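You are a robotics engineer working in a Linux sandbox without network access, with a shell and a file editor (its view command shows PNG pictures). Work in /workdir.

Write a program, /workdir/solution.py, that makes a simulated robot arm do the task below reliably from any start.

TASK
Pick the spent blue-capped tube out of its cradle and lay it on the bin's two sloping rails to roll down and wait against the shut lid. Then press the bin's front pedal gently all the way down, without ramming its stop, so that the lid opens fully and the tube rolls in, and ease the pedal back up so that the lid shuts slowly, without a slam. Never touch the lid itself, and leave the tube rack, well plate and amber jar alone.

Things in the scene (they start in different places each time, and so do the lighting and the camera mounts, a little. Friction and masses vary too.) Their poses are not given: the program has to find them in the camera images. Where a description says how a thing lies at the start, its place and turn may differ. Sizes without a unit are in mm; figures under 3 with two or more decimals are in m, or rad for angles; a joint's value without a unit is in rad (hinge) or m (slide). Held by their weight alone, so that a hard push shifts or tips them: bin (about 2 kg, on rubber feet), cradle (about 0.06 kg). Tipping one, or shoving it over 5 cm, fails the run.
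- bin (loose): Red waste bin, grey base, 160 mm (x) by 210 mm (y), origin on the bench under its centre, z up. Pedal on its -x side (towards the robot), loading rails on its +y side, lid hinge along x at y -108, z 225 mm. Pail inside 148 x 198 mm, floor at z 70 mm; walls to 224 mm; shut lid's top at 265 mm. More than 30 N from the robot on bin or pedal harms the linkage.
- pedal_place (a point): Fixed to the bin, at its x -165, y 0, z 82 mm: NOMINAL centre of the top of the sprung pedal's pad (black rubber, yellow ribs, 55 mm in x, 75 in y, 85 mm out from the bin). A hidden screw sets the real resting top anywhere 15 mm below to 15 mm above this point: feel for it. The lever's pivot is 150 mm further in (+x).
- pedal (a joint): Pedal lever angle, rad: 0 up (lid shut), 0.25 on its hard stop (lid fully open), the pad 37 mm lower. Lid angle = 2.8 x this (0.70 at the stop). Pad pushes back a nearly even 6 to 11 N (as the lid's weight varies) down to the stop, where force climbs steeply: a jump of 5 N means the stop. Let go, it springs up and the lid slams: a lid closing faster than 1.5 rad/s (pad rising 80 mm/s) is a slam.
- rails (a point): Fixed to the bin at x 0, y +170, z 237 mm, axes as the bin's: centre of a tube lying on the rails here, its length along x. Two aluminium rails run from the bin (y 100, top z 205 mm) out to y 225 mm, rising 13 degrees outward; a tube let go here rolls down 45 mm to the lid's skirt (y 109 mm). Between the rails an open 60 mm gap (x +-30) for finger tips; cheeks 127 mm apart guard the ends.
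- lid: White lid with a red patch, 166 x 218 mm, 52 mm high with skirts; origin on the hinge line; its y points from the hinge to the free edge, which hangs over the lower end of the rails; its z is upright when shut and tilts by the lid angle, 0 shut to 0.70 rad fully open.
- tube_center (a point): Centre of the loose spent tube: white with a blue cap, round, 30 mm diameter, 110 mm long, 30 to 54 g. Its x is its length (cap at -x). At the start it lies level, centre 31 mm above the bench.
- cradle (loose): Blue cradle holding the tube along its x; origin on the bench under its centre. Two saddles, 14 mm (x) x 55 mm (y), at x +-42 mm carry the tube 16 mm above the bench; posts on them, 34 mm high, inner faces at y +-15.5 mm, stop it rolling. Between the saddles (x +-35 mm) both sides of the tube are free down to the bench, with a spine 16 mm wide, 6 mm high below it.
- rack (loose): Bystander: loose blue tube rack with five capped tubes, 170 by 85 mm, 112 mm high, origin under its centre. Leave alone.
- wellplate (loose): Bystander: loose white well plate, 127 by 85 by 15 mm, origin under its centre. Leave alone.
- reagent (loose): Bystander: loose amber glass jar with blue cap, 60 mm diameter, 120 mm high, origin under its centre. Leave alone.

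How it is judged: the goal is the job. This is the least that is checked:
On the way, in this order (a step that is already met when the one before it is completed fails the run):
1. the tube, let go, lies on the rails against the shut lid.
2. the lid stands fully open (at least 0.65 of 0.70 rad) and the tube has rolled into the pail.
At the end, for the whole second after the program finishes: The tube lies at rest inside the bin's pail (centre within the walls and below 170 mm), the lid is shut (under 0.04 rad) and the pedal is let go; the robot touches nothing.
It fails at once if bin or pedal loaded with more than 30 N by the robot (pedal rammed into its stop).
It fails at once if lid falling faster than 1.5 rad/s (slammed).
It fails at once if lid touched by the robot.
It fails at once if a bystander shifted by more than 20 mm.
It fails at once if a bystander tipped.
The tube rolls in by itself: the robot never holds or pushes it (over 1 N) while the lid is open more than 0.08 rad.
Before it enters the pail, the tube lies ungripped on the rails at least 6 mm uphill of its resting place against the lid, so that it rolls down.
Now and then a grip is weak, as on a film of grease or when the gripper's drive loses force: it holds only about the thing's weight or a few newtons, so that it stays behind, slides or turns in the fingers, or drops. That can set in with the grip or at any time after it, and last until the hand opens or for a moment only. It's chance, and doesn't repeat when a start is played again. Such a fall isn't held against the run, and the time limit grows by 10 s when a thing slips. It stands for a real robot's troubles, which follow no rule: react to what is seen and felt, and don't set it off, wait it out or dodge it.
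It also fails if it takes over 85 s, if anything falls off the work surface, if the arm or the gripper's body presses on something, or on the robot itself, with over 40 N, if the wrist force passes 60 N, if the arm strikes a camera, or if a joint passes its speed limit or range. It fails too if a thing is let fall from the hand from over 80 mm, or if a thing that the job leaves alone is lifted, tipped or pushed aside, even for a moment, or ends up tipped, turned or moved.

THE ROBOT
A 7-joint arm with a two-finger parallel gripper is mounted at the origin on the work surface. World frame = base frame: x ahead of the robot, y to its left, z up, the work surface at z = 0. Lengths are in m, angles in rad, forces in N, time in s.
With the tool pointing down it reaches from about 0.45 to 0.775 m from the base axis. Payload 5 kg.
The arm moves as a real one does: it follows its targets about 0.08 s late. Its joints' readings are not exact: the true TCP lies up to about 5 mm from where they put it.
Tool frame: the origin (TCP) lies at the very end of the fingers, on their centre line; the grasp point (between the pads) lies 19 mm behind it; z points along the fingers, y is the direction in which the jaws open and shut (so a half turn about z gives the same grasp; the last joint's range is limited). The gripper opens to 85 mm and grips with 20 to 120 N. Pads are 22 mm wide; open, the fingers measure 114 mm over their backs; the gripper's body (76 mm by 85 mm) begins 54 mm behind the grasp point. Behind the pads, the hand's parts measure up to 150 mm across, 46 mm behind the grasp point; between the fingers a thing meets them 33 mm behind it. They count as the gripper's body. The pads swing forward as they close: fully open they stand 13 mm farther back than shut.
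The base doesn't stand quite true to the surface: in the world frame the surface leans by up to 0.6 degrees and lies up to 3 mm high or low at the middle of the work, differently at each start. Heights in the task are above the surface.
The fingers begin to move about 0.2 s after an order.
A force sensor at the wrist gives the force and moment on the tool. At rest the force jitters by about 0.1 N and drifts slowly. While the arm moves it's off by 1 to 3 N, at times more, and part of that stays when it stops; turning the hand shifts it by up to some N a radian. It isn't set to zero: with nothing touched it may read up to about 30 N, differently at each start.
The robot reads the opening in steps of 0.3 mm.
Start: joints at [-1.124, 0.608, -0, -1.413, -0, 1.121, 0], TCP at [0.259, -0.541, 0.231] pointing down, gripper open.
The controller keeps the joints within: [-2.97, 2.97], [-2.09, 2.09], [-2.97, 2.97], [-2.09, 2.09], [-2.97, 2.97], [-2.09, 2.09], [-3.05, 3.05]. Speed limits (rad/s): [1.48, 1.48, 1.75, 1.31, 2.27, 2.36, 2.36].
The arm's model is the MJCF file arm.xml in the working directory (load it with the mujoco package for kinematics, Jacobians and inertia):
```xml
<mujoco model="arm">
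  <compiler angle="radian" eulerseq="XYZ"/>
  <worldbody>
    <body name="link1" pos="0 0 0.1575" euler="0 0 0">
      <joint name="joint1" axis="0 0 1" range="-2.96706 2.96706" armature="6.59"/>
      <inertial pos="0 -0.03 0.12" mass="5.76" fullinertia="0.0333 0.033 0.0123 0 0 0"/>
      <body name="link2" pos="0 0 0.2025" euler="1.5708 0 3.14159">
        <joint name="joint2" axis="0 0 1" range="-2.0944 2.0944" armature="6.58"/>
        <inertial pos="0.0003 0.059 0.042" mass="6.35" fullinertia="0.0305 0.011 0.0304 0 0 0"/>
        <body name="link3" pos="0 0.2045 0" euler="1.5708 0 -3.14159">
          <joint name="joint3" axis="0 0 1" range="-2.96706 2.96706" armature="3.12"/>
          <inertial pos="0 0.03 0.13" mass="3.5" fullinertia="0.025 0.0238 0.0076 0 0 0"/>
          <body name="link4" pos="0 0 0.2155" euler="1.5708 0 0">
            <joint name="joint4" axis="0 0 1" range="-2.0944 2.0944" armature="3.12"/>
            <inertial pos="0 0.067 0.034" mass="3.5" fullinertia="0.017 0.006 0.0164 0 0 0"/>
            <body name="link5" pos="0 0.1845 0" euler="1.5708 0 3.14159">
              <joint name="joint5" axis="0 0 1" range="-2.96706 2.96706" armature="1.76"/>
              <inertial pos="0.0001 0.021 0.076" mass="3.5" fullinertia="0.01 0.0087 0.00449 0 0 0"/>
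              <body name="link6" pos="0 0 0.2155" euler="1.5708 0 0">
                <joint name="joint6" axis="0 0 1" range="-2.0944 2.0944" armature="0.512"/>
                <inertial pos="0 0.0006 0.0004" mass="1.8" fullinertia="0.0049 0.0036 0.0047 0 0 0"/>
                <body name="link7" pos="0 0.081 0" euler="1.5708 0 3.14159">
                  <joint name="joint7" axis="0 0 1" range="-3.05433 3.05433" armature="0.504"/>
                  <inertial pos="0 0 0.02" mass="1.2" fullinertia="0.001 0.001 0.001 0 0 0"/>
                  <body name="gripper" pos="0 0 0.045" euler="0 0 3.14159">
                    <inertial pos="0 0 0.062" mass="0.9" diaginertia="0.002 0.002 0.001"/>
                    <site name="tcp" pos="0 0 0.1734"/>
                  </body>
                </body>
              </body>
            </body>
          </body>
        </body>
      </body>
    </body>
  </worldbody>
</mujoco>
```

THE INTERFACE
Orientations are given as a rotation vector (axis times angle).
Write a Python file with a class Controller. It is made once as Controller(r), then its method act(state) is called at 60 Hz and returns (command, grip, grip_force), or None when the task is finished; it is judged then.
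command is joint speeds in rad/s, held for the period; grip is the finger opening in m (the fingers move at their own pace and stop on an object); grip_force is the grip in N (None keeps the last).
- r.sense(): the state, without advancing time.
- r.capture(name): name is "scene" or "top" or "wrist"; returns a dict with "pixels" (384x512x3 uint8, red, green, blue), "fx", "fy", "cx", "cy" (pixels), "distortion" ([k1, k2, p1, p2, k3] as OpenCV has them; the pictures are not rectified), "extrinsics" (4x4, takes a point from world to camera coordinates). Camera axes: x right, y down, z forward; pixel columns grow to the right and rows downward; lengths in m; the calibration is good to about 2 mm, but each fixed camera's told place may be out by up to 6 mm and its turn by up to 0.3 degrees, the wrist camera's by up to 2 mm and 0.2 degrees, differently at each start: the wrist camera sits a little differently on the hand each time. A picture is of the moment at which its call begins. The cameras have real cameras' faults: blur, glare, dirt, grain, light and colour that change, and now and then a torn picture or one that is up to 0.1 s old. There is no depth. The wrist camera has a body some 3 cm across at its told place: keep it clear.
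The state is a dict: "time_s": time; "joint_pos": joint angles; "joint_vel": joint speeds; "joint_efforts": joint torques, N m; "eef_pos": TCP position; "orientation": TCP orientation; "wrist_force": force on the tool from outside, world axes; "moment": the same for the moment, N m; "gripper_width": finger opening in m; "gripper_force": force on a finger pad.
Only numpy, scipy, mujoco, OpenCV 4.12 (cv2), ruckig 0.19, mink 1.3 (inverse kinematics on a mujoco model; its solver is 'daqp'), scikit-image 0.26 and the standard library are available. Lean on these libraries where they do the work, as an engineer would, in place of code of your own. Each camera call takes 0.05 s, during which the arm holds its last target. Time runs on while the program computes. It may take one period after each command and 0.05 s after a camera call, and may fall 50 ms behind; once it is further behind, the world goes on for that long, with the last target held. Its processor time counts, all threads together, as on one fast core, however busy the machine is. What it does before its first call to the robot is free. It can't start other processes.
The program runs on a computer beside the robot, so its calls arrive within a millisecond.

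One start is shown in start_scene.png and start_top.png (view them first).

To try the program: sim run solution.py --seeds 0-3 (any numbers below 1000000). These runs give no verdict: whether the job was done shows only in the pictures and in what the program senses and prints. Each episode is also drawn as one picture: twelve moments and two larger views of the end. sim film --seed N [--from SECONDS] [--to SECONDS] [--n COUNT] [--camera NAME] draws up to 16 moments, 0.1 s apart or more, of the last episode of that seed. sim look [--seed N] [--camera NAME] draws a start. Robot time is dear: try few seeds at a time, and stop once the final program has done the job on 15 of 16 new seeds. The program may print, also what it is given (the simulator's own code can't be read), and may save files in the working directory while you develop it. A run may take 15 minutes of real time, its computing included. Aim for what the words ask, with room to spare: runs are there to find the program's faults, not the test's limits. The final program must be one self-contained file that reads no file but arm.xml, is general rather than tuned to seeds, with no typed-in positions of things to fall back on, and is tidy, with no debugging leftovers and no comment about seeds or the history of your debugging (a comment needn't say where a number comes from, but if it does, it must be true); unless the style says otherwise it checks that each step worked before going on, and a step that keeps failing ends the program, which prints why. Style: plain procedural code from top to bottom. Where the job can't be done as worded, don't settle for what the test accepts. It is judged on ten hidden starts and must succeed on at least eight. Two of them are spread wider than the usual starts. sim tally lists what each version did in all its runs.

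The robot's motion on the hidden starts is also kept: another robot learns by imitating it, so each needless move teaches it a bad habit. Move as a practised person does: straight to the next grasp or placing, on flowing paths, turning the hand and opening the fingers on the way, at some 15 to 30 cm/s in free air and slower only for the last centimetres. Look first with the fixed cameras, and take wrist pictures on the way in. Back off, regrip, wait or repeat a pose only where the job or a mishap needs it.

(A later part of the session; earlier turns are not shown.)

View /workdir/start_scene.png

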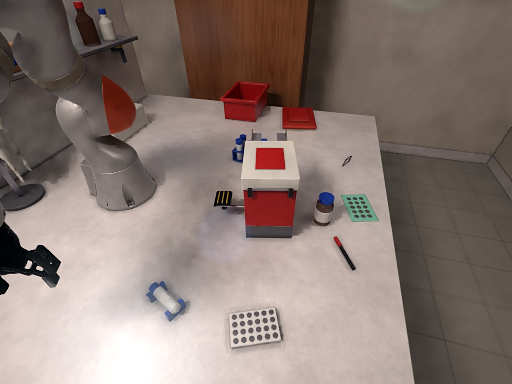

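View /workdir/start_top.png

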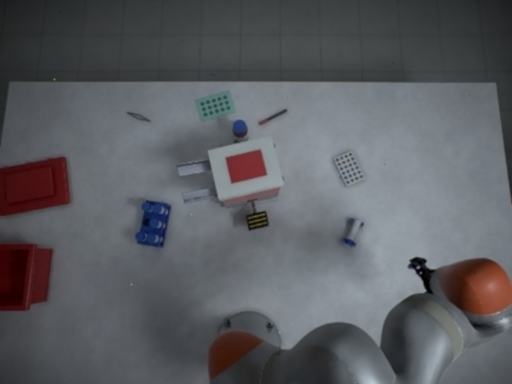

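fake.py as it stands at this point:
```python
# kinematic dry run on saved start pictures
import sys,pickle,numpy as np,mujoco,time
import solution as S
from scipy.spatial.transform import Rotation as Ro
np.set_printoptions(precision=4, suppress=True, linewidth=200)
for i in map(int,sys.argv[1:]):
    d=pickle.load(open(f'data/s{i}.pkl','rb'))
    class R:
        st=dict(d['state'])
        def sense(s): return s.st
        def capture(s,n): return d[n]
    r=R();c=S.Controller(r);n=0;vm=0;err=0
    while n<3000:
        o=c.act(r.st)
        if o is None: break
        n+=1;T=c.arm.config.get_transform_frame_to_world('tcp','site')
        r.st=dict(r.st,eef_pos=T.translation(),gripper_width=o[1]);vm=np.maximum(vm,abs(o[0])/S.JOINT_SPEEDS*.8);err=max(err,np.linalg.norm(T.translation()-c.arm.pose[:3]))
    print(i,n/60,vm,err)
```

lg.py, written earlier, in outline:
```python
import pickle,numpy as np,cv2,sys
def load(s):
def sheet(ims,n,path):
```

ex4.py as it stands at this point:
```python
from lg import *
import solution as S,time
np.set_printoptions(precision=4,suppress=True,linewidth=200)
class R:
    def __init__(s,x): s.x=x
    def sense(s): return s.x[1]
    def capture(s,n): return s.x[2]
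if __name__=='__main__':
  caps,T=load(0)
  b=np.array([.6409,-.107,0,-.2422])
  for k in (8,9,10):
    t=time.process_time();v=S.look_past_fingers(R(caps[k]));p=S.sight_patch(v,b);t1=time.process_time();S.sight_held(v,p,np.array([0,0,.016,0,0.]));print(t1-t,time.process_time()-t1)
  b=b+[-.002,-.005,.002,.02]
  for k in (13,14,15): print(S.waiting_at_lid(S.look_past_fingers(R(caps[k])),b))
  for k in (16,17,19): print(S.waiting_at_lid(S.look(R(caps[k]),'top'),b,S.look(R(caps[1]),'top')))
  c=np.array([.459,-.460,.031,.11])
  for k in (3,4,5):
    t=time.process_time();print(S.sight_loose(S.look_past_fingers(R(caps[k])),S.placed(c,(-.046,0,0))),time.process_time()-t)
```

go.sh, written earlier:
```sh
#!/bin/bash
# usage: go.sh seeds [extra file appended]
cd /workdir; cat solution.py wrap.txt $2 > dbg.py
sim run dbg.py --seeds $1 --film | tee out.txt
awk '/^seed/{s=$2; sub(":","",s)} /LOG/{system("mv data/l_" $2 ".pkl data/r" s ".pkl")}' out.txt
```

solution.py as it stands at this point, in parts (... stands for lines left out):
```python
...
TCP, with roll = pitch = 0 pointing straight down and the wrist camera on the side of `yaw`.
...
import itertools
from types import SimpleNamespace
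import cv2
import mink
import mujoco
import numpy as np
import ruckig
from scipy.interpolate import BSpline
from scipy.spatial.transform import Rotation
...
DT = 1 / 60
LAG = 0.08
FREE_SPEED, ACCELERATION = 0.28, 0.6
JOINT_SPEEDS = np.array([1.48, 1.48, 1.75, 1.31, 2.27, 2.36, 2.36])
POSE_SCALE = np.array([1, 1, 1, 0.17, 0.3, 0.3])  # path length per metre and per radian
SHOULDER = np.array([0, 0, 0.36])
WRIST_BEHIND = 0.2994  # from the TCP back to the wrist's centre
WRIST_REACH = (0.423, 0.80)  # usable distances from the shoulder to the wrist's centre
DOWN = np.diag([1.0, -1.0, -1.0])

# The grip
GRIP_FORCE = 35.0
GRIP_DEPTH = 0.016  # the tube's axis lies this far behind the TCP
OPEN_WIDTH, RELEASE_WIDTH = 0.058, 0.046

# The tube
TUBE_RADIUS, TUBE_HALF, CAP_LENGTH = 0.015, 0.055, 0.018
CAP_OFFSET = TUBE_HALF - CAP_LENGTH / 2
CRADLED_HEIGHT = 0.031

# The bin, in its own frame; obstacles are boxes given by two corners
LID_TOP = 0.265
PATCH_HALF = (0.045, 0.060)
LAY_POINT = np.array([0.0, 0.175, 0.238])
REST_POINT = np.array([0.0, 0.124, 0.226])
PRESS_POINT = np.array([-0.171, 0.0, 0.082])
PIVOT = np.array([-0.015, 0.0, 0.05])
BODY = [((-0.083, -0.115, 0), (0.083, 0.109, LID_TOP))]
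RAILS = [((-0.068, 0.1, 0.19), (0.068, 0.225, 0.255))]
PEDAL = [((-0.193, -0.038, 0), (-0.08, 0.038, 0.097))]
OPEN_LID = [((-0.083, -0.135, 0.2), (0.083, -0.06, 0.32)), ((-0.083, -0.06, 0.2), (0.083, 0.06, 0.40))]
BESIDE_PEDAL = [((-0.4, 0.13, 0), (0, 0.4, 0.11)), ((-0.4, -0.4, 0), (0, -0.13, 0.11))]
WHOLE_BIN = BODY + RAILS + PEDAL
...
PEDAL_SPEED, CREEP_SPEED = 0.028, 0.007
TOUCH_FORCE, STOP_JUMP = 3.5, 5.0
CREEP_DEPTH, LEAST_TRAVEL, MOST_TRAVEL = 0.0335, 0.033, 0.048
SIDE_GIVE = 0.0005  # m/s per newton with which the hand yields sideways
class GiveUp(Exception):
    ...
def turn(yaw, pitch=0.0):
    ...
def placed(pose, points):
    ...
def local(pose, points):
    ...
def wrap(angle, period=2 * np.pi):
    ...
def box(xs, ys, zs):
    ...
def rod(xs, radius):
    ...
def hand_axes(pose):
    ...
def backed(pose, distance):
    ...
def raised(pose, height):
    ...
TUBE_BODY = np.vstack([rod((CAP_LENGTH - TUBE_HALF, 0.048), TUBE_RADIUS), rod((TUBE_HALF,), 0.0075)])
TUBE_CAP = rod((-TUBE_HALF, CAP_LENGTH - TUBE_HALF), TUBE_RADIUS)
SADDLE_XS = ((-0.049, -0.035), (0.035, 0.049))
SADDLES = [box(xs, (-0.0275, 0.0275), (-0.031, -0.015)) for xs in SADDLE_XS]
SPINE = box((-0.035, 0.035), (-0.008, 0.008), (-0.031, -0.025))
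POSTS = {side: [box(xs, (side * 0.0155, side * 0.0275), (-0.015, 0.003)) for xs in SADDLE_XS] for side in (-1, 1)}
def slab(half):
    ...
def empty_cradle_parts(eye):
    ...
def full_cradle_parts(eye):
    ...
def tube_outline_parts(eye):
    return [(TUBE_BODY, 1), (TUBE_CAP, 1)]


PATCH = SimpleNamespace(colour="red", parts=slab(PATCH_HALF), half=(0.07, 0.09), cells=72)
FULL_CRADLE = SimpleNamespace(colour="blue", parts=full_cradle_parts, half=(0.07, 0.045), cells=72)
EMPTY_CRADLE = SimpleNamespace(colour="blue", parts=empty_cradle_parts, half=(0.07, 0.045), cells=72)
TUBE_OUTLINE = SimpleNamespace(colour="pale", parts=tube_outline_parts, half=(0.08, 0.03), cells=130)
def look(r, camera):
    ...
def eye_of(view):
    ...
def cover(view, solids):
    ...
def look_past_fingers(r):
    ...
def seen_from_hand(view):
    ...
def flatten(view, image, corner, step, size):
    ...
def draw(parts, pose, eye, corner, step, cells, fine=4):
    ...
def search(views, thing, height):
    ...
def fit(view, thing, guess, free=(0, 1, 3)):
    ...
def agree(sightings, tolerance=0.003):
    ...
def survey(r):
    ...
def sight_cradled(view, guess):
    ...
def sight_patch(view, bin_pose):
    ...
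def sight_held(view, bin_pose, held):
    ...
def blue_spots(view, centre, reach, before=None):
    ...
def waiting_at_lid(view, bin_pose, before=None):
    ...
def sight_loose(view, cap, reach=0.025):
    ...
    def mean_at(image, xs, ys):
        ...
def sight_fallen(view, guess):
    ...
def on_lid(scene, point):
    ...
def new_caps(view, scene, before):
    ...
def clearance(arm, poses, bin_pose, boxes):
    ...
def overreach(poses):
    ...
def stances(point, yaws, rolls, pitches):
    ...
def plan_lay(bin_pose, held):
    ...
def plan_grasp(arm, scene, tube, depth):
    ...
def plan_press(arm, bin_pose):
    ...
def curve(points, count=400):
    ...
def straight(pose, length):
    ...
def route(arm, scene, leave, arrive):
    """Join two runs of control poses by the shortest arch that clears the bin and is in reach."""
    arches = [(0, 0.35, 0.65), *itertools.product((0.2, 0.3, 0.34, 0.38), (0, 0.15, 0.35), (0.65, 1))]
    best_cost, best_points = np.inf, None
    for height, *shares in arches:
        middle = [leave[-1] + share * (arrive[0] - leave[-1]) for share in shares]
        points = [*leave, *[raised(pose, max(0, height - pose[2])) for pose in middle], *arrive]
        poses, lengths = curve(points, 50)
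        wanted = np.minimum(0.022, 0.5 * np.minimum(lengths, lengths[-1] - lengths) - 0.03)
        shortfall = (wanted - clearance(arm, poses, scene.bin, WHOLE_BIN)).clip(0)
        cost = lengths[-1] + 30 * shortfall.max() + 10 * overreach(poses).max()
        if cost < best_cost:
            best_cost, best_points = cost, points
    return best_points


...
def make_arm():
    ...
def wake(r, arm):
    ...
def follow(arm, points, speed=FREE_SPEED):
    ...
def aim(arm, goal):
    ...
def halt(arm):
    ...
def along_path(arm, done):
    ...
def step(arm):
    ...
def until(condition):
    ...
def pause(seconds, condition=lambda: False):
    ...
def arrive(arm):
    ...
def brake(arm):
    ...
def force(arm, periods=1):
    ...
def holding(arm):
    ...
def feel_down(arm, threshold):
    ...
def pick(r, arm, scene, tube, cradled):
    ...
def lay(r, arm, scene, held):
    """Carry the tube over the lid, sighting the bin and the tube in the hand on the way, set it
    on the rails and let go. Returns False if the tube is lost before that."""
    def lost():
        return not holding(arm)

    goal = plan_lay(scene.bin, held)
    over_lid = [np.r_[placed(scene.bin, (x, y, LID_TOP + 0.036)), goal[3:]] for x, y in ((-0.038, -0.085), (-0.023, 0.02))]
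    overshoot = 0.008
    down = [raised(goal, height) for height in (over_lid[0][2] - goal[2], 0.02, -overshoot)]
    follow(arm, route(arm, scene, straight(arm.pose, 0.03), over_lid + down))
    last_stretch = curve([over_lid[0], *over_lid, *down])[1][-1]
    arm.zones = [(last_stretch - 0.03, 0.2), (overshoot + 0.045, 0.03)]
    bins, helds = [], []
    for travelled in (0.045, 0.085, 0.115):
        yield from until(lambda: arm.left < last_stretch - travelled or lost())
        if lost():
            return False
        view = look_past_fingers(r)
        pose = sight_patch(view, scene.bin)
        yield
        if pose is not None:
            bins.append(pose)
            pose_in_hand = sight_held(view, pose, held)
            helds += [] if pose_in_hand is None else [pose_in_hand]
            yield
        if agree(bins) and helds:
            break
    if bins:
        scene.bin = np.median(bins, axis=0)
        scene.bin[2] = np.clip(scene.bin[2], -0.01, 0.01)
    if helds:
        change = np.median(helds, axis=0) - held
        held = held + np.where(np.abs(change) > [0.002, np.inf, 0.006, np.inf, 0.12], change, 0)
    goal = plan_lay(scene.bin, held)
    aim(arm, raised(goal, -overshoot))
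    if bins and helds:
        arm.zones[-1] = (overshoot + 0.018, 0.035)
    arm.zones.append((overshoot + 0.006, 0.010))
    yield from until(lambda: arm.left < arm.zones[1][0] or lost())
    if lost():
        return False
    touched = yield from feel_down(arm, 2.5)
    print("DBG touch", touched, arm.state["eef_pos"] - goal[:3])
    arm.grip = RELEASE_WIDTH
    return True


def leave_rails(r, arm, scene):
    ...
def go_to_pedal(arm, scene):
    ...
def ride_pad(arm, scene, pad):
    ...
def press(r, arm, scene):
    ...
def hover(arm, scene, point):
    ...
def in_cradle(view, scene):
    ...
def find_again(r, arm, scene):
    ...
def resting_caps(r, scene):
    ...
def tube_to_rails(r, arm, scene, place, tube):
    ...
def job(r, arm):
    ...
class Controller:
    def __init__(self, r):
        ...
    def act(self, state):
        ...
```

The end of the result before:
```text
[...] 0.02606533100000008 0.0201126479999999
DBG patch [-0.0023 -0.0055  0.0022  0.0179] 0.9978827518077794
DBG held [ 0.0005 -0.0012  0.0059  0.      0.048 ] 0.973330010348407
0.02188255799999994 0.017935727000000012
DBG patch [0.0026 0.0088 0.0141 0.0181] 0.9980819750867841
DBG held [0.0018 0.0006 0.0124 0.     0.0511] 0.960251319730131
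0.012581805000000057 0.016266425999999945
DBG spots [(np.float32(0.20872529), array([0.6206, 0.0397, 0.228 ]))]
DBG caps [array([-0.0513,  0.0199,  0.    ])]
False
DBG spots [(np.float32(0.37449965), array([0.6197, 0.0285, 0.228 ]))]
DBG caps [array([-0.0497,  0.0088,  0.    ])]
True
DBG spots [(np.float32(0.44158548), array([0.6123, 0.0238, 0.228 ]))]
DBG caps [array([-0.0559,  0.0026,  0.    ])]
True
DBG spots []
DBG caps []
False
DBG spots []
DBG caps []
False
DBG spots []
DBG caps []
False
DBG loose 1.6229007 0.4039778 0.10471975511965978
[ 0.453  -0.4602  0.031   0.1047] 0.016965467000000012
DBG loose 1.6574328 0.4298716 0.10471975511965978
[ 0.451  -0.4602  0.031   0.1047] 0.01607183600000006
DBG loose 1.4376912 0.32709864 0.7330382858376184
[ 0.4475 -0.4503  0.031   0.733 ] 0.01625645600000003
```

```bash
cd /workdir; python fake.py 0 >/dev/null 2>&1; time ./go.sh 1-4
```

```text
seed 1: ran (19.41 s, 0.07 s of it while the program computed)
  peaks (forces smoothed over 0.04 s; joint_speed as a share of its limit): {'wrist_N': 15.03, 'joint_speed': 0.7}
  printed:
    LOG 9ac65f
    DBG survey [0.6933 0.061  0.     0.2224] [ 0.4594 -0.4431  0.031   0.0421]
    DBG grasp [ 0.4594 -0.4431  0.015   0.0421  0.      0.    ] 0.321998197999977
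    DBG cradle [ 0.0023 -0.0046  0.0017  0.025 ] 0.9624630345808896
    DBG cradle [-0.0011 -0.0007 -0.001  -0.0014] 0.9588040249211943
    DBG grip 0.028971 34.26982641220093
    DBG patch [0.0012 0.0001 0.0032 0.0184] 0.9917404961240296
    DBG held [ 0.0035  0.0005 -0.0238  0.     -0.529 ] 0.9602415928422198
    DBG patch [ 0.0015 -0.0003  0.0021  0.0159] 0.992977178870593
    DBG held [-0.      0.0004  0.0069  0.      0.1204] 0.9704231039076011
    DBG touch True [ 0.     -0.     -0.0024]
    DBG pad [ 0.5285  0.0204  0.0847  0.7631  0.     -0.1396]
    DBG spots [(np.float32(0.39729926), array([0.616 , 0.173 , 0.2287]))]
    DBG caps [array([-0.0498,  0.0034,  0.    ])]
    DBG stop True -0.004201661037116805 0.04102971735443672 8.544625135155044 [-0.0008 -0.0001]
    DBG spots []
    DBG caps []
    Done.
seed 2: ran (17.88 s, 0.08 s of it while the program computed)
  peaks (forces smoothed over 0.04 s; joint_speed as a share of its limit): {'wrist_N': 14.7, 'joint_speed': 0.7}
  printed:
    LOG 87367b
    DBG survey [ 0.6465 -0.0838  0.     -0.202 ] [ 0.57   -0.3525  0.031   0.1319]
    DBG grasp [ 0.57   -0.3525  0.015   0.1319  0.      0.    ] 0.07589778616348955
    DBG cradle [-0.0026 -0.0025 -0.0035  0.0346] 0.9511759728153537
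    DBG cradle [-0.001  -0.001  -0.0006 -0.0037] 0.9534493308465727
    DBG grip 0.028971 34.28372025489807
    DBG patch [-0.0036  0.0005  0.0042 -0.0001] 0.9793224510263323
    DBG held [ 0.0012 -0.0002  0.0008  0.      0.5333] 0.9661853191011862
    DBG patch [-0.0029 -0.0002  0.0005  0.0167] 0.9936733280856477
    DBG held [ 0.0009 -0.0003  0.0117  0.      0.1126] 0.9716031727571701
    DBG patch [-0.0024  0.0001  0.002   0.0131] 0.9924823212088304
    DBG held [ 0.0004 -0.0005  0.0099  0.      0.0843] 0.9644512313197972
    DBG touch True [-0.     -0.      0.0066]
    DBG pad [ 0.4756 -0.0516  0.084   0.3348  0.     -0.1396]
    DBG spots [(np.float32(0.34200615), array([0.6201, 0.0518, 0.228 ]))]
    DBG caps [array([-0.0485,  0.0046,  0.    ])]
    DBG stop True 0.003550174484904439 0.04178493282682724 8.942623359218665 [-0.0005  0.0005]
    DBG spots []
    DBG caps []
    Done.
seed 3: ran (18.38 s, 0.1 s of it while the program computed)
  peaks (forces smoothed over 0.04 s; joint_speed as a share of its limit): {'wrist_N': 14.48, 'joint_speed': 0.56}
  printed:
    LOG f72ce7
    DBG survey [ 0.656  -0.0201  0.      0.0436] [ 0.3603 -0.3429  0.031   0.555 ]
    DBG grasp [ 0.3603 -0.3429  0.015   0.555   0.      0.    ] 0.20049964388149777
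    DBG cradle [-0.0001  0.0012 -0.0062  0.0238] 0.9629019862776808
    DBG cradle [ 0.0001 -0.0001 -0.0079  0.0043] 0.9677622836177686
    DBG cradle [-0.0004 -0.0013 -0.0031 -0.0056] 0.9688209999992464
    DBG grip 0.028971 34.094016551971436
    DBG patch [-0.0005  0.0056  0.0026  0.0195] 0.9984397988446758
    DBG held [ 0.0011  0.0004 -0.0072  0.      0.5571] 0.9558026631793307
    DBG patch [0.0001 0.0047 0.0026 0.0159] 0.9983285155544444
    DBG held [ 0.0019 -0.0001  0.0146  0.      0.1992] 0.9752626742200327
    DBG touch True [-0.0004 -0.0009  0.0128]
    DBG pad [ 0.4851 -0.0254  0.0846  0.5849  0.     -0.1396]
    DBG spots [(np.float32(0.32826135), array([0.6097, 0.1162, 0.2286]))]
    DBG caps [array([-0.038 ,  0.0097,  0.    ])]
    DBG stop True -0.014534081179272879 0.04133725823701854 8.301211367575593 [-0.0009  0.0001]
    DBG spots []
    DBG caps []
    Done.
seed 4: ran (18.38 s, 0.1 s of it while the program computed)
  peaks (forces smoothed over 0.04 s; joint_speed as a share of its limit): {'wrist_N': 13.43, 'joint_speed': 0.69}
  printed:
    /workdir/dbg.py:444: RuntimeWarning: invalid value encountered in arccos
      lean = np.arccos(-hand_axes(poses)[:, 2, 2])
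    LOG ba40a9
    DBG survey [ 0.5918  0.0785  0.     -0.2121] [ 0.4816 -0.2491  0.031   0.7046]
    DBG grasp [ 0.4816 -0.2491  0.015   0.7046  0.      0.    ] 0.13835465040376113
    DBG cradle [ 0.0086 -0.0039  0.0003  0.0172] 0.9506997171501623
    DBG cradle [-0.0004 -0.0011 -0.0002  0.0006] 0.9481294052684259
    DBG grip 0.028971 34.15667474269867
    DBG patch [ 0.0053 -0.0021  0.0034  0.0257] 0.9990052672674743
    DBG held [ 0.0098 -0.0006 -0.0128  0.     -0.6761] 0.9598158914451353
    DBG patch [ 0.0059 -0.0034  0.0033  0.022 ] 0.9979271967379546
    DBG held [ 0.0004 -0.0005  0.0076  0.      0.0534] 0.9730517686528489
    DBG touch True [-0.     -0.      0.0083]
    DBG pad [ 0.4294  0.1078  0.0854 -1.759   0.      0.    ]
    DBG spots [(np.float32(0.42968005), array([0.5494, 0.2042, 0.2294]))]
    DBG caps [array([-0.0711, -0.0068,  0.    ])]
    DBG spots [(np.float32(0.47961932), array([0.5585, 0.2058, 0.2294]))]
    DBG caps [array([-0.0625, -0.0035,  0.    ])]
    DBG stop True 0.005991914388178962 0.03997259592324723 8.176417957962883 [-0.0003  0.    ]
    DBG spots []
    DBG caps []
    Done.
seed 1 drawn, picture: /workdir/pics/film_17_1.png
seed 2 drawn, picture: /workdir/pics/film_17_2.png
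seed 3 drawn, picture: /workdir/pics/film_17_3.png
seed 4 drawn, picture: /workdir/pics/film_17_4.png
4 run

real	0m32.905s
user	0m0.051s
sys	0m0.031s
```

```bash
cd /workdir; cat > ex5.py <<'E'
from lg import *
ims=[]
for s in map(int,sys.argv[1:]):
    caps,T=load(s)
    w=[c for c in caps[3:] if c[0]=='wrist' and c[1]['eef_pos'][2]>.28]
    ims+=[w[0][2]['pixels'],w[1][2]['pixels'],w[-1][2]['pixels'],caps[-1][2]['pixels']]
sheet(ims,4,'pics/z.png')
E
python ex5.py 1 2 3 4; python lg.py 1
```

View /workdir/pics/z.png

View /workdir/pics/plot.png

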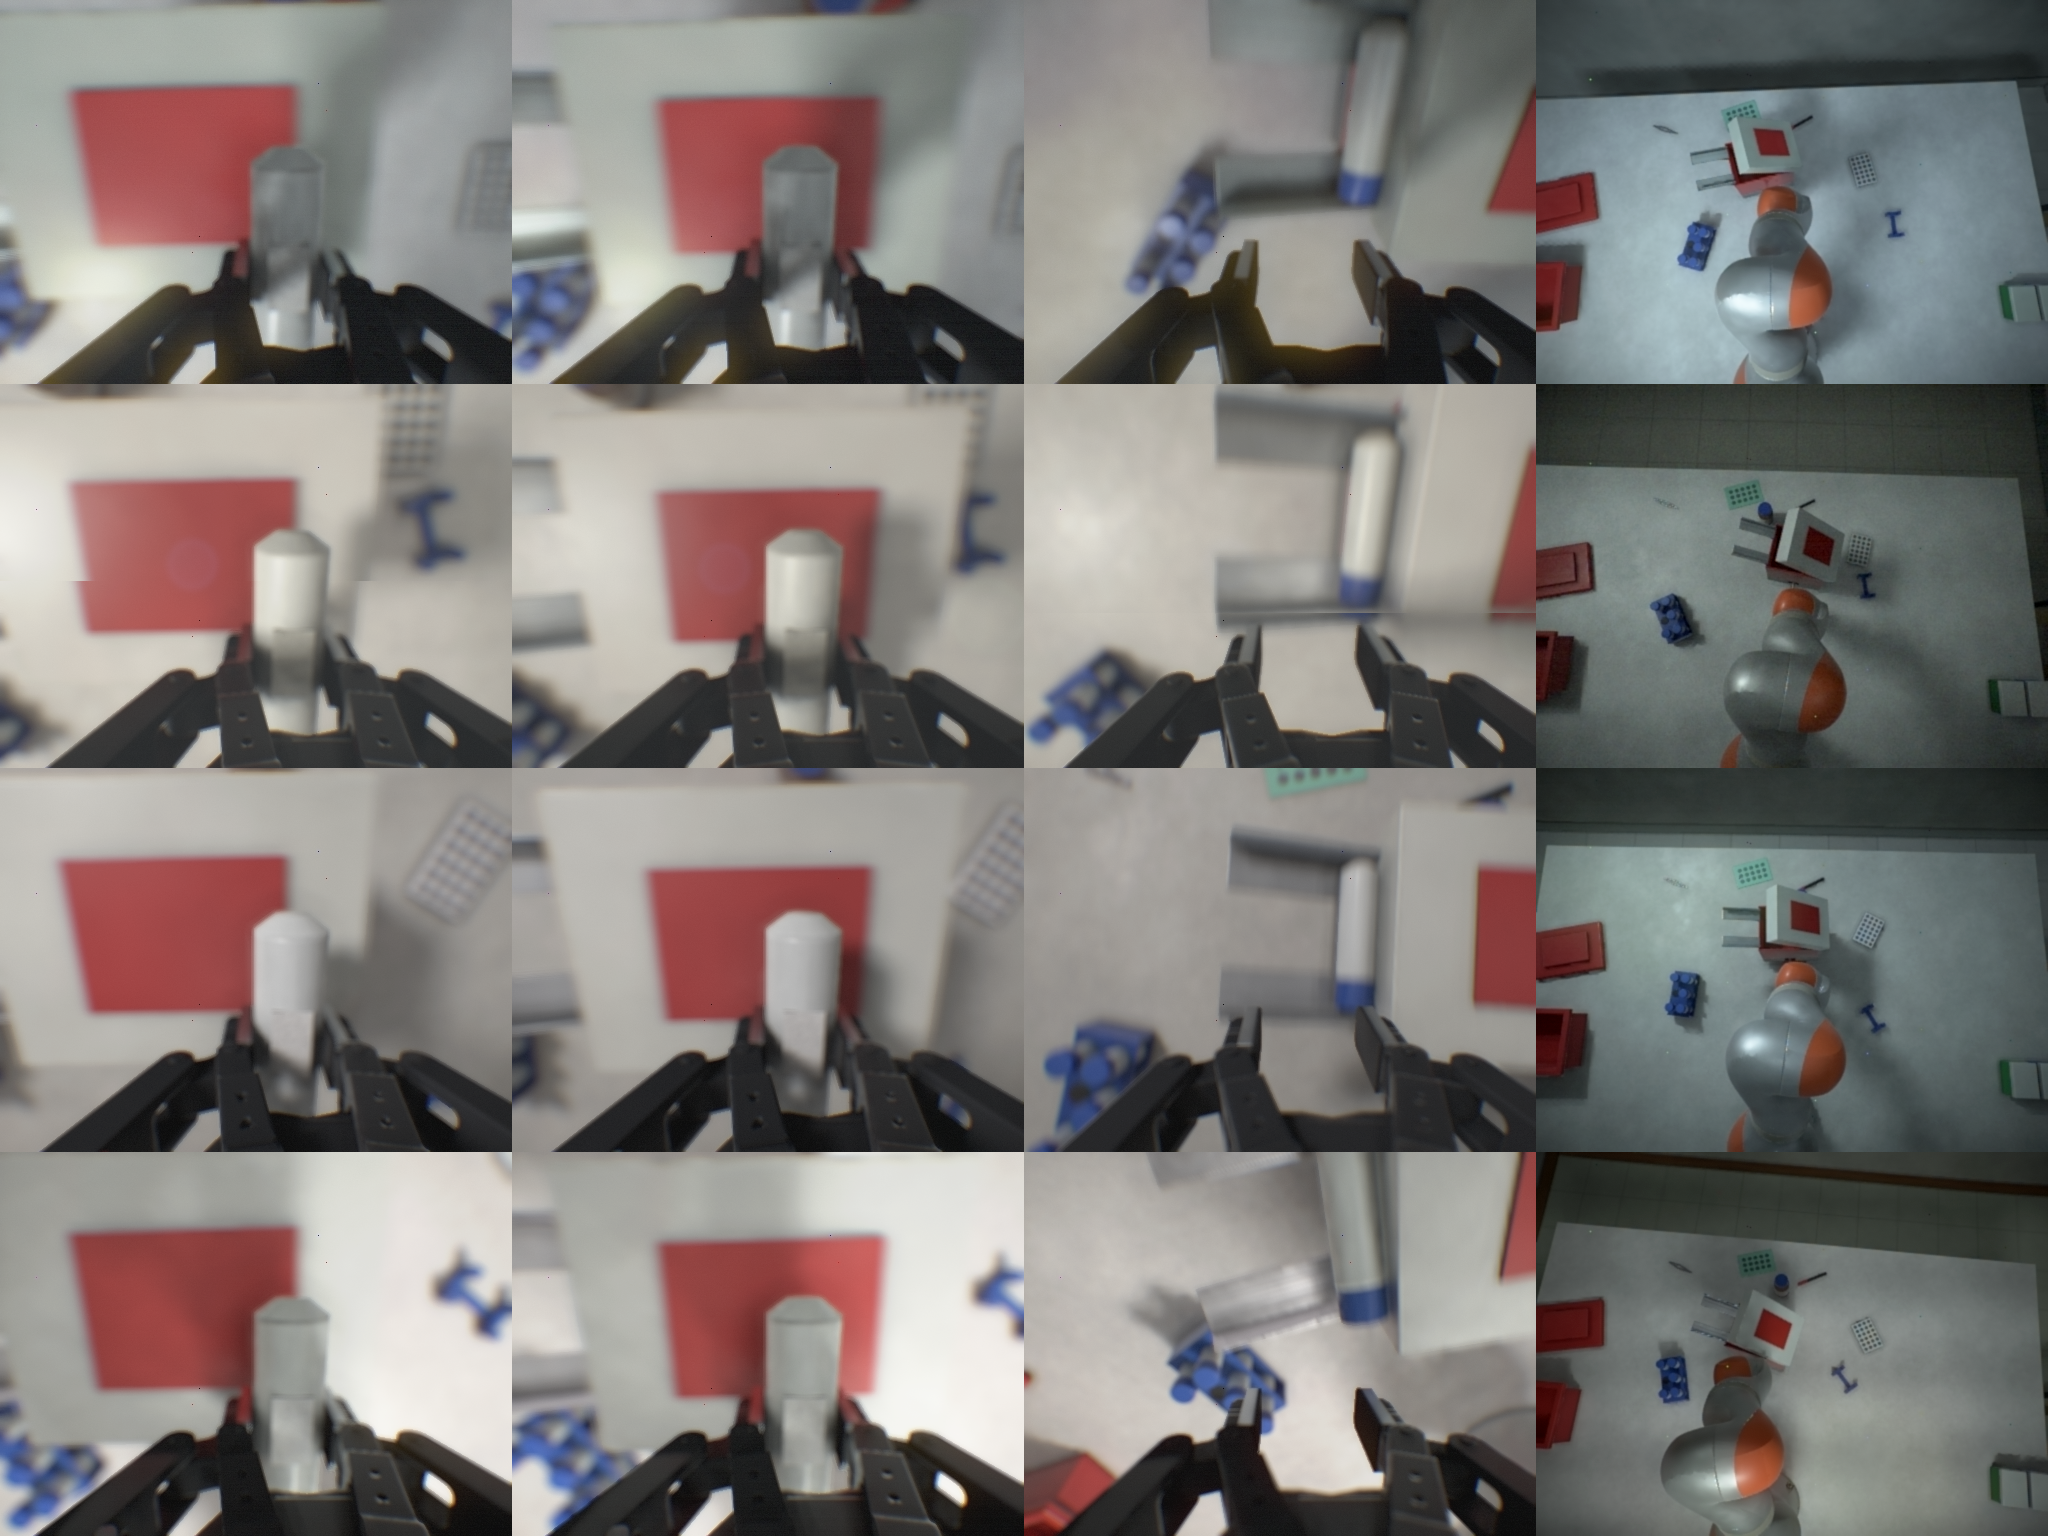

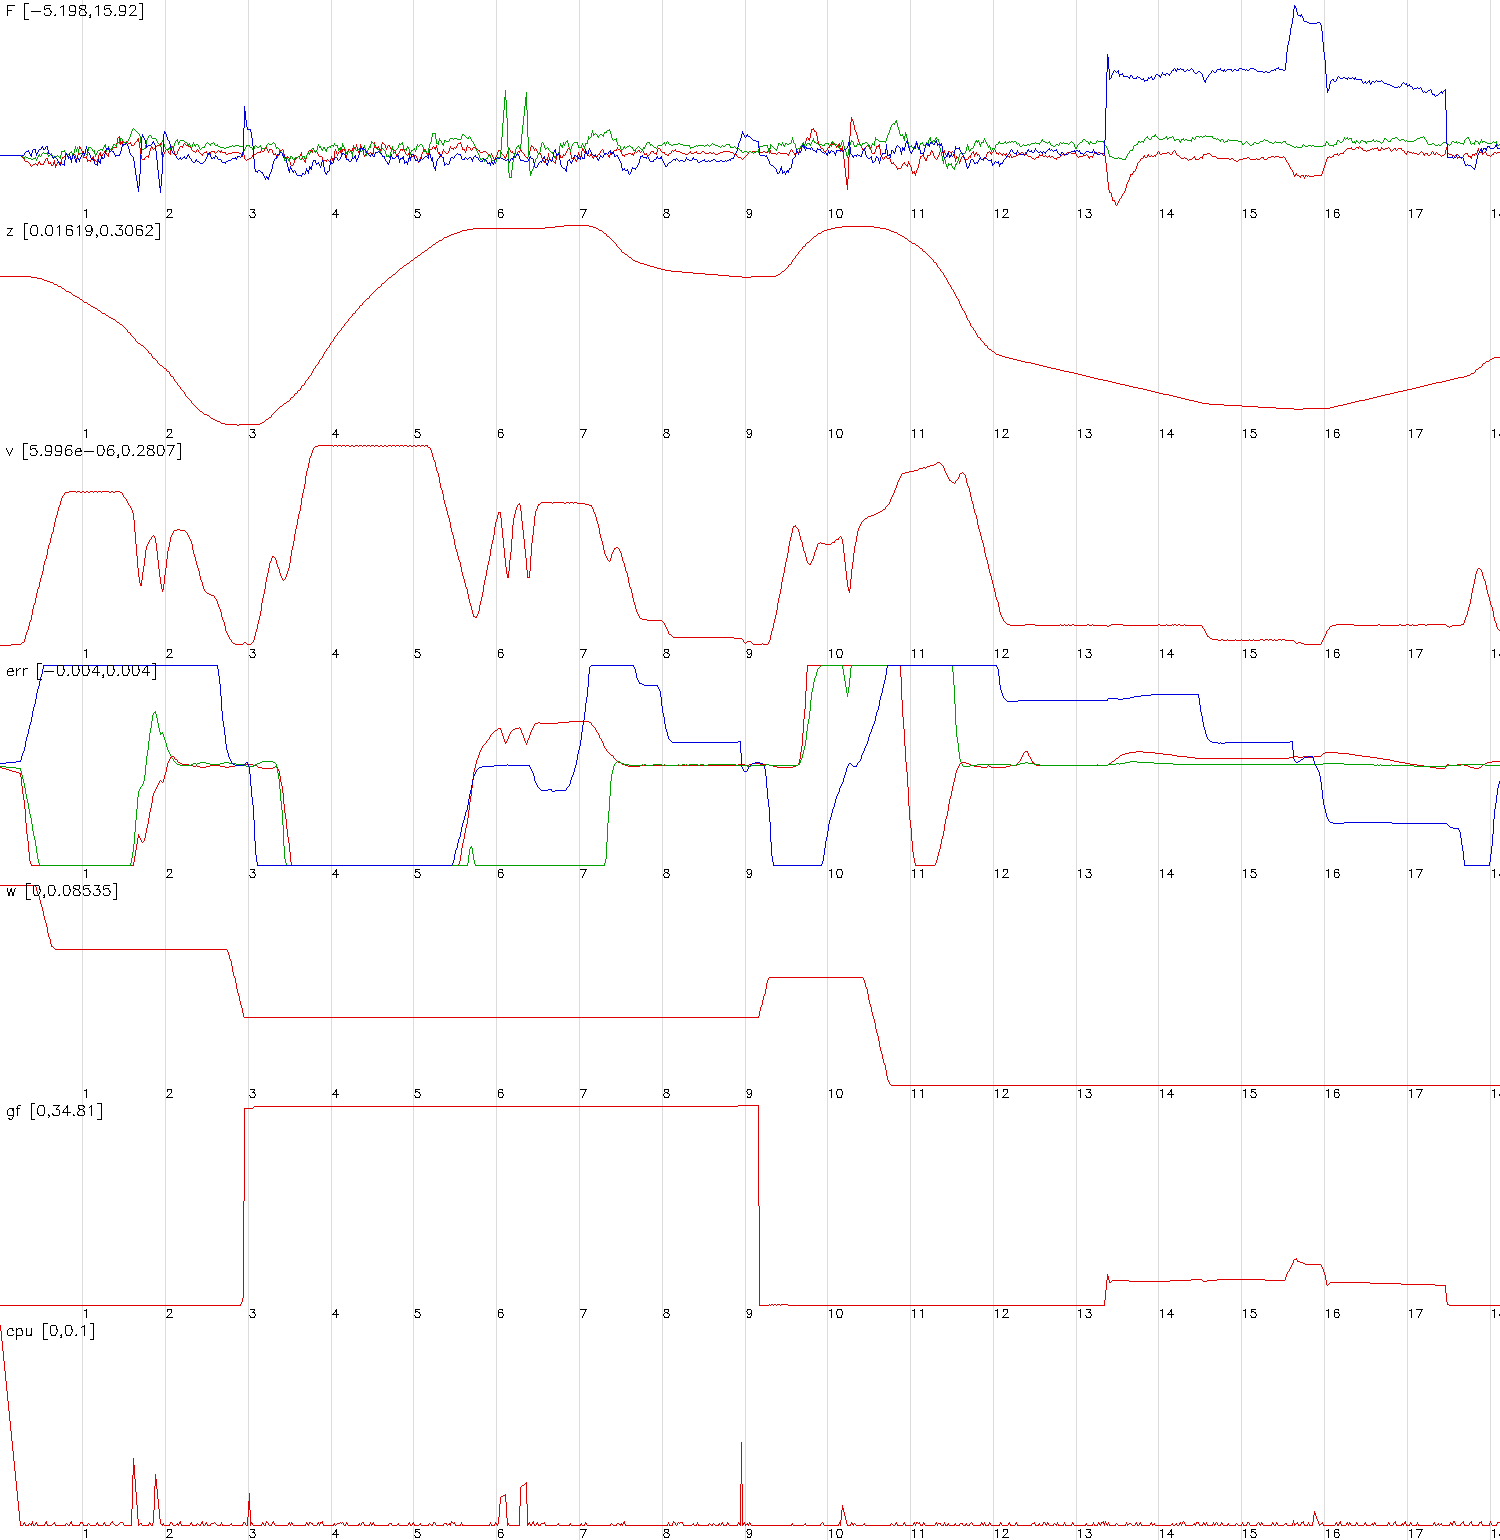

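```bash
cd /workdir; python - <<'E'
s=open('solution.py').read()
def rep(a,b):
    global s
    assert s.count(a)==1,a
    s=s.replace(a,b)
rep("lean = np.arccos(-hand_axes(poses)[:, 2, 2])","lean = np.arccos(np.cos(poses[:, 4]) * np.cos(poses[:, 5]))")
rep("""        points = [*leave, *[raised(pose, max(0, height - pose[2])) for pose in middle], *arrive]
""","""        middle = [raised(pose, max(0, height - pose[2])) for pose in middle]
        apart = [pose for pose in middle if min(np.linalg.norm((pose - end)[:3]) for end in (leave[-1], arrive[0])) > 0.04]
        points = [*leave, *apart, *arrive]
""")
rep("for travelled in (0.045, 0.085, 0.115):","for travelled in (0.075, 0.105, 0.125):")
rep("""        scene.bin = np.median(bins, axis=0)
""","""        scene.bin[:3] = np.median(bins, axis=0)[:3]
""")
rep("""        change = np.median(helds, axis=0) - held
        held = held + np.where(np.abs(change) > [0.002, np.inf, 0.006, np.inf, 0.12], change, 0)
""","""        changes = np.array(helds) - held
        certain = np.all(np.abs(changes) > HELD_NOISE, axis=0)
        held = held + certain * np.median(changes, axis=0)
""")
rep("if agree(bins) and helds:","if agree(bins) and len(helds) > 1:")
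rep("OPEN_WIDTH, RELEASE_WIDTH = 0.058, 0.046\n","OPEN_WIDTH, RELEASE_WIDTH = 0.058, 0.046\nHELD_NOISE = np.array([0.002, np.inf, 0.008, np.inf, 0.25])  # smaller changes of its pose in the hand are ignored\n")
rep("""    return [(TUBE_BODY, 1), (TUBE_CAP, 1)]
""","""    return [(part * [1, 1.05, 1.05], 1) for part in (TUBE_BODY, TUBE_CAP)]  # it shows a little thicker than it is
""")
open('solution.py','w').write(s)
E
cat > ex6.py <<'E'
from ex4 import *
caps,T=load(0)
b=np.array([.6409,-.107,0,-.2422]);ims=[]
for k in (1,16,17,19):
    v=S.look(R(caps[k]),'top');c=S.placed(b,S.REST_POINT)-[.12,.12,0]
    ims.append(S.flatten(v,caps[k][2]['pixels'],c,.0006,(400,400)))
    ims.append(np.dstack([np.clip(S.flatten(v,v.blue,c,.0006,(400,400))*800+60,0,255).astype('u1')]*3))
sheet(ims,4,'pics/z.png')
E
python ex6.py
cat > topshot.txt <<'E'
_press = press
def press(r, arm, scene):
    yield from until(lambda: arm.left < arm.zones[0][0])
    print('TOP before', waiting_at_lid(look(r, 'top'), scene.bin, scene.start_views['top']))
    return (yield from _press(r, arm, scene))
E
./go.sh 5-10 topshot.txt
```

View /workdir/pics/z.png

```text
seed 5: ran (18.38 s, 0.08 s of it while the program computed)
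  peaks (forces smoothed over 0.04 s; joint_speed as a share of its limit): {'wrist_N': 14.97, 'joint_speed': 0.7}
  printed:
    LOG e12cf3
    DBG survey [ 0.6277 -0.0636  0.     -0.106 ] [ 0.5027 -0.5037  0.031  -0.6171]
    DBG grasp [ 0.5027 -0.5037  0.015  -0.6171  0.      0.    ] 0.24450866125221019
    DBG cradle [ 0.0037 -0.0007 -0.0073  0.0114] 0.9511872576971685
    DBG cradle [-0.0011 -0.0004 -0.0017 -0.0034] 0.9576196969074595
    DBG grip 0.028971 34.309126138687134
    DBG patch [0.0024 0.0011 0.0011 0.02  ] 0.9952504069903818
    DBG held [-0.0004 -0.002  -0.0014  0.      0.0895] 0.9758850152477705
    DBG patch [ 0.0027  0.0014 -0.0004  0.0129] 0.9954871601840579
    DBG held [-0.0006 -0.0019 -0.0003  0.      0.0528] 0.9692820623677264
    DBG touch True [ 0.     -0.     -0.0014]
    DBG pad [ 0.4602 -0.0442  0.0823  0.4176  0.     -0.1396]
    DBG spots [(np.float32(0.41120818), array([0.5955, 0.0697, 0.2263]))]
    DBG caps [array([-0.0485,  0.0036,  0.    ])]
    DBG spots [(np.float32(0.3588559), array([0.5968, 0.0711, 0.2263]))]
    DBG caps [array([-0.0473,  0.0052,  0.    ])]
    TOP before True
    DBG stop True -0.011041740199240882 0.04051215462958309 9.037488461963818 [-0.0003  0.0004]
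    DBG spots [(np.float32(0.29042208), array([0.7277, 0.0219, 0.2263]))]
    DBG caps [array([ 0.088, -0.03 ,  0.   ])]
    Done.
seed 6: ran (18.07 s, 0.08 s of it while the program computed)
  peaks (forces smoothed over 0.04 s; joint_speed as a share of its limit): {'wrist_N': 13.55, 'joint_speed': 0.65}
  printed:
    LOG 58fb7e
    DBG survey [ 0.6168 -0.0416  0.     -0.0595] [ 0.4252 -0.3857  0.031   0.4589]
    DBG grasp [ 0.4252 -0.3857  0.015   0.4589  0.      0.    ] 0.16515087306842915
    DBG cradle [ 0.0022 -0.0019  0.0028  0.0106] 0.9445768882001567
    DBG cradle [ 0.     -0.0005  0.0008 -0.0008] 0.9448386414166755
    DBG grip 0.028971 34.16359841823578
    DBG patch [ 0.0022 -0.0027  0.0086  0.0142] 0.9910012309600514
    DBG held [-0.0002 -0.0013  0.0037  0.      0.0914] 0.9602328588719147
    DBG patch [ 0.0022 -0.0042  0.0055  0.0131] 0.9901926887527277
    DBG held [-0.     -0.0009  0.0037  0.      0.0759] 0.9636536271809432
    DBG patch [ 0.0024 -0.0043  0.0061  0.0185] 0.9975843479971013
    DBG held [-0.0007 -0.0002 -0.0003  0.     -0.097 ] 0.963733391525104
    DBG touch True [ 0.     0.    -0.004]
    DBG pad [ 0.4483 -0.0357  0.0881 -1.1067  0.2094  0.1396]
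    DBG spots [(np.float32(0.36212116), array([0.5773, 0.0841, 0.2321]))]
    DBG caps [array([-0.0494,  0.0033,  0.    ])]
    DBG spots [(np.float32(0.4451042), array([0.5804, 0.0845, 0.2321]))]
    DBG caps [array([-0.0463,  0.0038,  0.    ])]
    TOP before True
    DBG stop True 0.016092081480313894 0.041368333915333094 7.744669889692831 [-0.0008 -0.    ]
    DBG spots []
    DBG caps []
    Done.
seed 7: ran (18.62 s, 0.11 s of it while the program computed)
  peaks (forces smoothed over 0.04 s; joint_speed as a share of its limit): {'wrist_N': 13.24, 'joint_speed': 0.7}
  printed:
    LOG fe80fd
    DBG survey [ 0.5982 -0.0965  0.     -0.1377] [ 0.4815 -0.4709  0.031  -0.1084]
    DBG grasp [ 0.4815 -0.4709  0.015  -0.1084  0.      0.    ] 0.18134394961798891
    DBG cradle [ 0.002  -0.0002 -0.0036  0.0251] 0.9655890516919515
    DBG cradle [-0.0005 -0.0005  0.0001 -0.0028] 0.9715142123928099
    DBG grip 0.028971 34.28279757499695
    DBG patch [0.002  0.0007 0.004  0.0241] 0.9974972552935901
    DBG held [ 0.0012 -0.0004  0.0074  0.      0.2019] 0.976134226990467
    DBG patch [ 0.0022 -0.0003  0.0033  0.026 ] 0.9969582403987598
    DBG held [ 0.0008 -0.0003  0.0031  0.      0.0835] 0.9776821345296305
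    DBG touch True [ 0.     -0.     -0.0027]
    DBG pad [ 0.4309 -0.0728  0.0857  0.3859  0.3491 -0.3491]
    DBG spots [(np.float32(0.48787907), array([0.5705, 0.0363, 0.2297]))]
    DBG caps [array([-0.0477,  0.0032,  0.    ])]
    DBG spots [(np.float32(0.39651006), array([0.5725, 0.0348, 0.2297]))]
    DBG caps [array([-0.0456,  0.002 ,  0.    ])]
    TOP before True
    DBG stop True -0.002969367638710932 0.04250276072135617 7.460608809983195 [0.0004 0.0001]
    DBG spots []
    DBG caps []
    Done.
seed 8: ran (18.81 s, 0.07 s of it while the program computed)
  peaks (forces smoothed over 0.04 s; joint_speed as a share of its limit): {'wrist_N': 13.3, 'joint_speed': 0.7}
  printed:
    LOG 598245
    DBG survey [0.6735 0.147  0.     0.1418] [ 0.3691 -0.4267  0.031  -0.9598]
    DBG grasp [ 0.3691 -0.4267  0.015  -0.9598  0.      0.    ] 0.4151154237649969
    DBG cradle [-0.001   0.0054 -0.0009  0.019 ] 0.9356279723135216
    DBG cradle [-0.0007  0.0003 -0.0022 -0.0003] 0.9370491915434708
    DBG grip 0.028971 34.190311431884766
    DBG patch [-0.0056  0.0085  0.0034  0.025 ] 0.9979395864179575
    DBG held [-0.0002 -0.0007 -0.0038  0.      0.0803] 0.9732378374691378
    DBG patch [-0.0053  0.0114  0.0043 -0.0256] 0.9715130130115499
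    DBG held [ 0.0005 -0.0006  0.0018  0.      0.0775] 0.9717765199805811
    DBG patch [-0.0044  0.0078  0.003   0.0198] 0.9953648173130469
    DBG held [ 0.001  -0.0004  0.0053  0.      0.1481] 0.9752167897100544
    DBG touch True [ 0.      0.     -0.0062]
    DBG pad [ 0.499   0.1314  0.0854  0.6654  0.     -0.1396]
    DBG spots [(np.float32(0.3345189), array([0.604 , 0.2731, 0.2294]))]
    DBG caps [array([-0.0469,  0.0015,  0.    ])]
    DBG spots [(np.float32(0.41625005), array([0.6104, 0.2734, 0.2294]))]
    DBG caps [array([-0.0406,  0.0008,  0.    ])]
    TOP before True
    DBG stop True 0.011421116535883444 0.041777926396348475 7.3716955074899335 [-0.0008 -0.0001]
    DBG spots []
    DBG caps []
    Done.
seed 9: ran (18.32 s, 0.08 s of it while the program computed)
  peaks (forces smoothed over 0.04 s; joint_speed as a share of its limit): {'wrist_N': 14.7, 'joint_speed': 0.53}
  printed:
    LOG dd0a3f
    DBG survey [ 0.5909 -0.089   0.      0.1375] [ 0.4557 -0.3259  0.031  -0.5835]
    DBG grasp [ 0.4557 -0.3259  0.015  -0.5835  0.      0.    ] 0.045063148640037465
    DBG cradle [ 0.0017 -0.0004 -0.0068 -0.0393] 0.9269332601170591
    DBG cradle [-0.0024 -0.0026  0.0042  0.0556] 0.9443852927601222
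    DBG cradle [-0.0017 -0.0012  0.0026  0.0291] 0.9335451898730357
    DBG grip 0.028971 34.20122802257538
    DBG patch [-0.0065 -0.0003  0.0018 -0.0131] 0.9769818230035896
    DBG held [ 0.0014 -0.0016  0.0108  0.      0.1729] 0.9753615126497099
    DBG patch [-0.006  -0.0016  0.0017  0.011 ] 0.9891842708516178
    DBG held [ 0.0007 -0.0017  0.0059  0.      0.0884] 0.9638885146573214
    DBG touch False [ 0.     -0.     -0.0074]
    DBG pad [ 0.4153 -0.1134  0.0837 -0.9097  0.2094  0.1396]
    DBG spots [(np.float32(0.3590848), array([0.5189, 0.0285, 0.2277]))]
    DBG caps [array([-0.049 ,  0.0023,  0.    ])]
    DBG spots [(np.float32(0.35684347), array([0.5288, 0.0325, 0.2277]))]
    DBG caps [array([-0.0385,  0.005 ,  0.    ])]
    TOP before True
    DBG stop True 0.009525607522843982 0.04114448984785653 9.006287188619728 [-0.0002 -0.0002]
    DBG spots []
    DBG caps []
    Done.
seed 10: ran (18.21 s, 0.07 s of it while the program computed)
  peaks (forces smoothed over 0.04 s; joint_speed as a share of its limit): {'wrist_N': 13.28, 'joint_speed': 0.57}
  printed:
    LOG e1c938
    DBG survey [ 0.5974 -0.1549  0.     -0.1752] [ 0.379  -0.273   0.031   0.0442]
    DBG grasp [ 0.3802 -0.273   0.015   0.0442  0.     -0.0698] 0.02940510538266148
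    DBG cradle [ 0.0033  0.0037 -0.0053  0.0519] 0.949080180391222
    DBG cradle [-0.0028 -0.0068  0.0043 -0.0244] 0.955274203831665
    DBG cradle [-0.0016 -0.0038  0.0004 -0.0134] 0.9431986031510579
    DBG grip 0.028971 34.11163330078125
    DBG patch [-0.0006 -0.0008  0.0009  0.0203] 0.9930241640134325
    DBG held [ 0.0003 -0.0001  0.0016  0.      0.0313] 0.9718553993404259
    DBG patch [-0.0003 -0.0013  0.0016  0.0158] 0.9931344139544117
    DBG held [-0.0001  0.     -0.0005  0.     -0.03  ] 0.9730508127930664
    DBG touch True [ 0.     -0.     -0.0038]
    DBG pad [ 0.4286 -0.1262  0.0832 -1.2224  0.2094  0.1396]
    DBG spots [(np.float32(0.4508016), array([ 0.5707, -0.0215,  0.2272]))]
    DBG caps [array([-0.0493,  0.0038,  0.    ])]
    DBG spots [(np.float32(0.39721024), array([ 0.5749, -0.0247,  0.2272]))]
    DBG caps [array([-0.0447,  0.0014,  0.    ])]
    TOP before True
    DBG stop True 0.005769347515607287 0.04126502552897252 7.434171543942684 [0.0003 0.    ]
    DBG spots []
    DBG caps []
    Done.
seed 5 drawn, picture: /workdir/pics/film_23_5.png
seed 6 drawn, picture: /workdir/pics/film_23_6.png
seed 7 drawn, picture: /workdir/pics/film_23_7.png
seed 8 drawn, picture: /workdir/pics/film_23_8.png
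seed 9 drawn, picture: /workdir/pics/film_23_9.png
seed 10 drawn, picture: /workdir/pics/film_23_10.png
6 run
```

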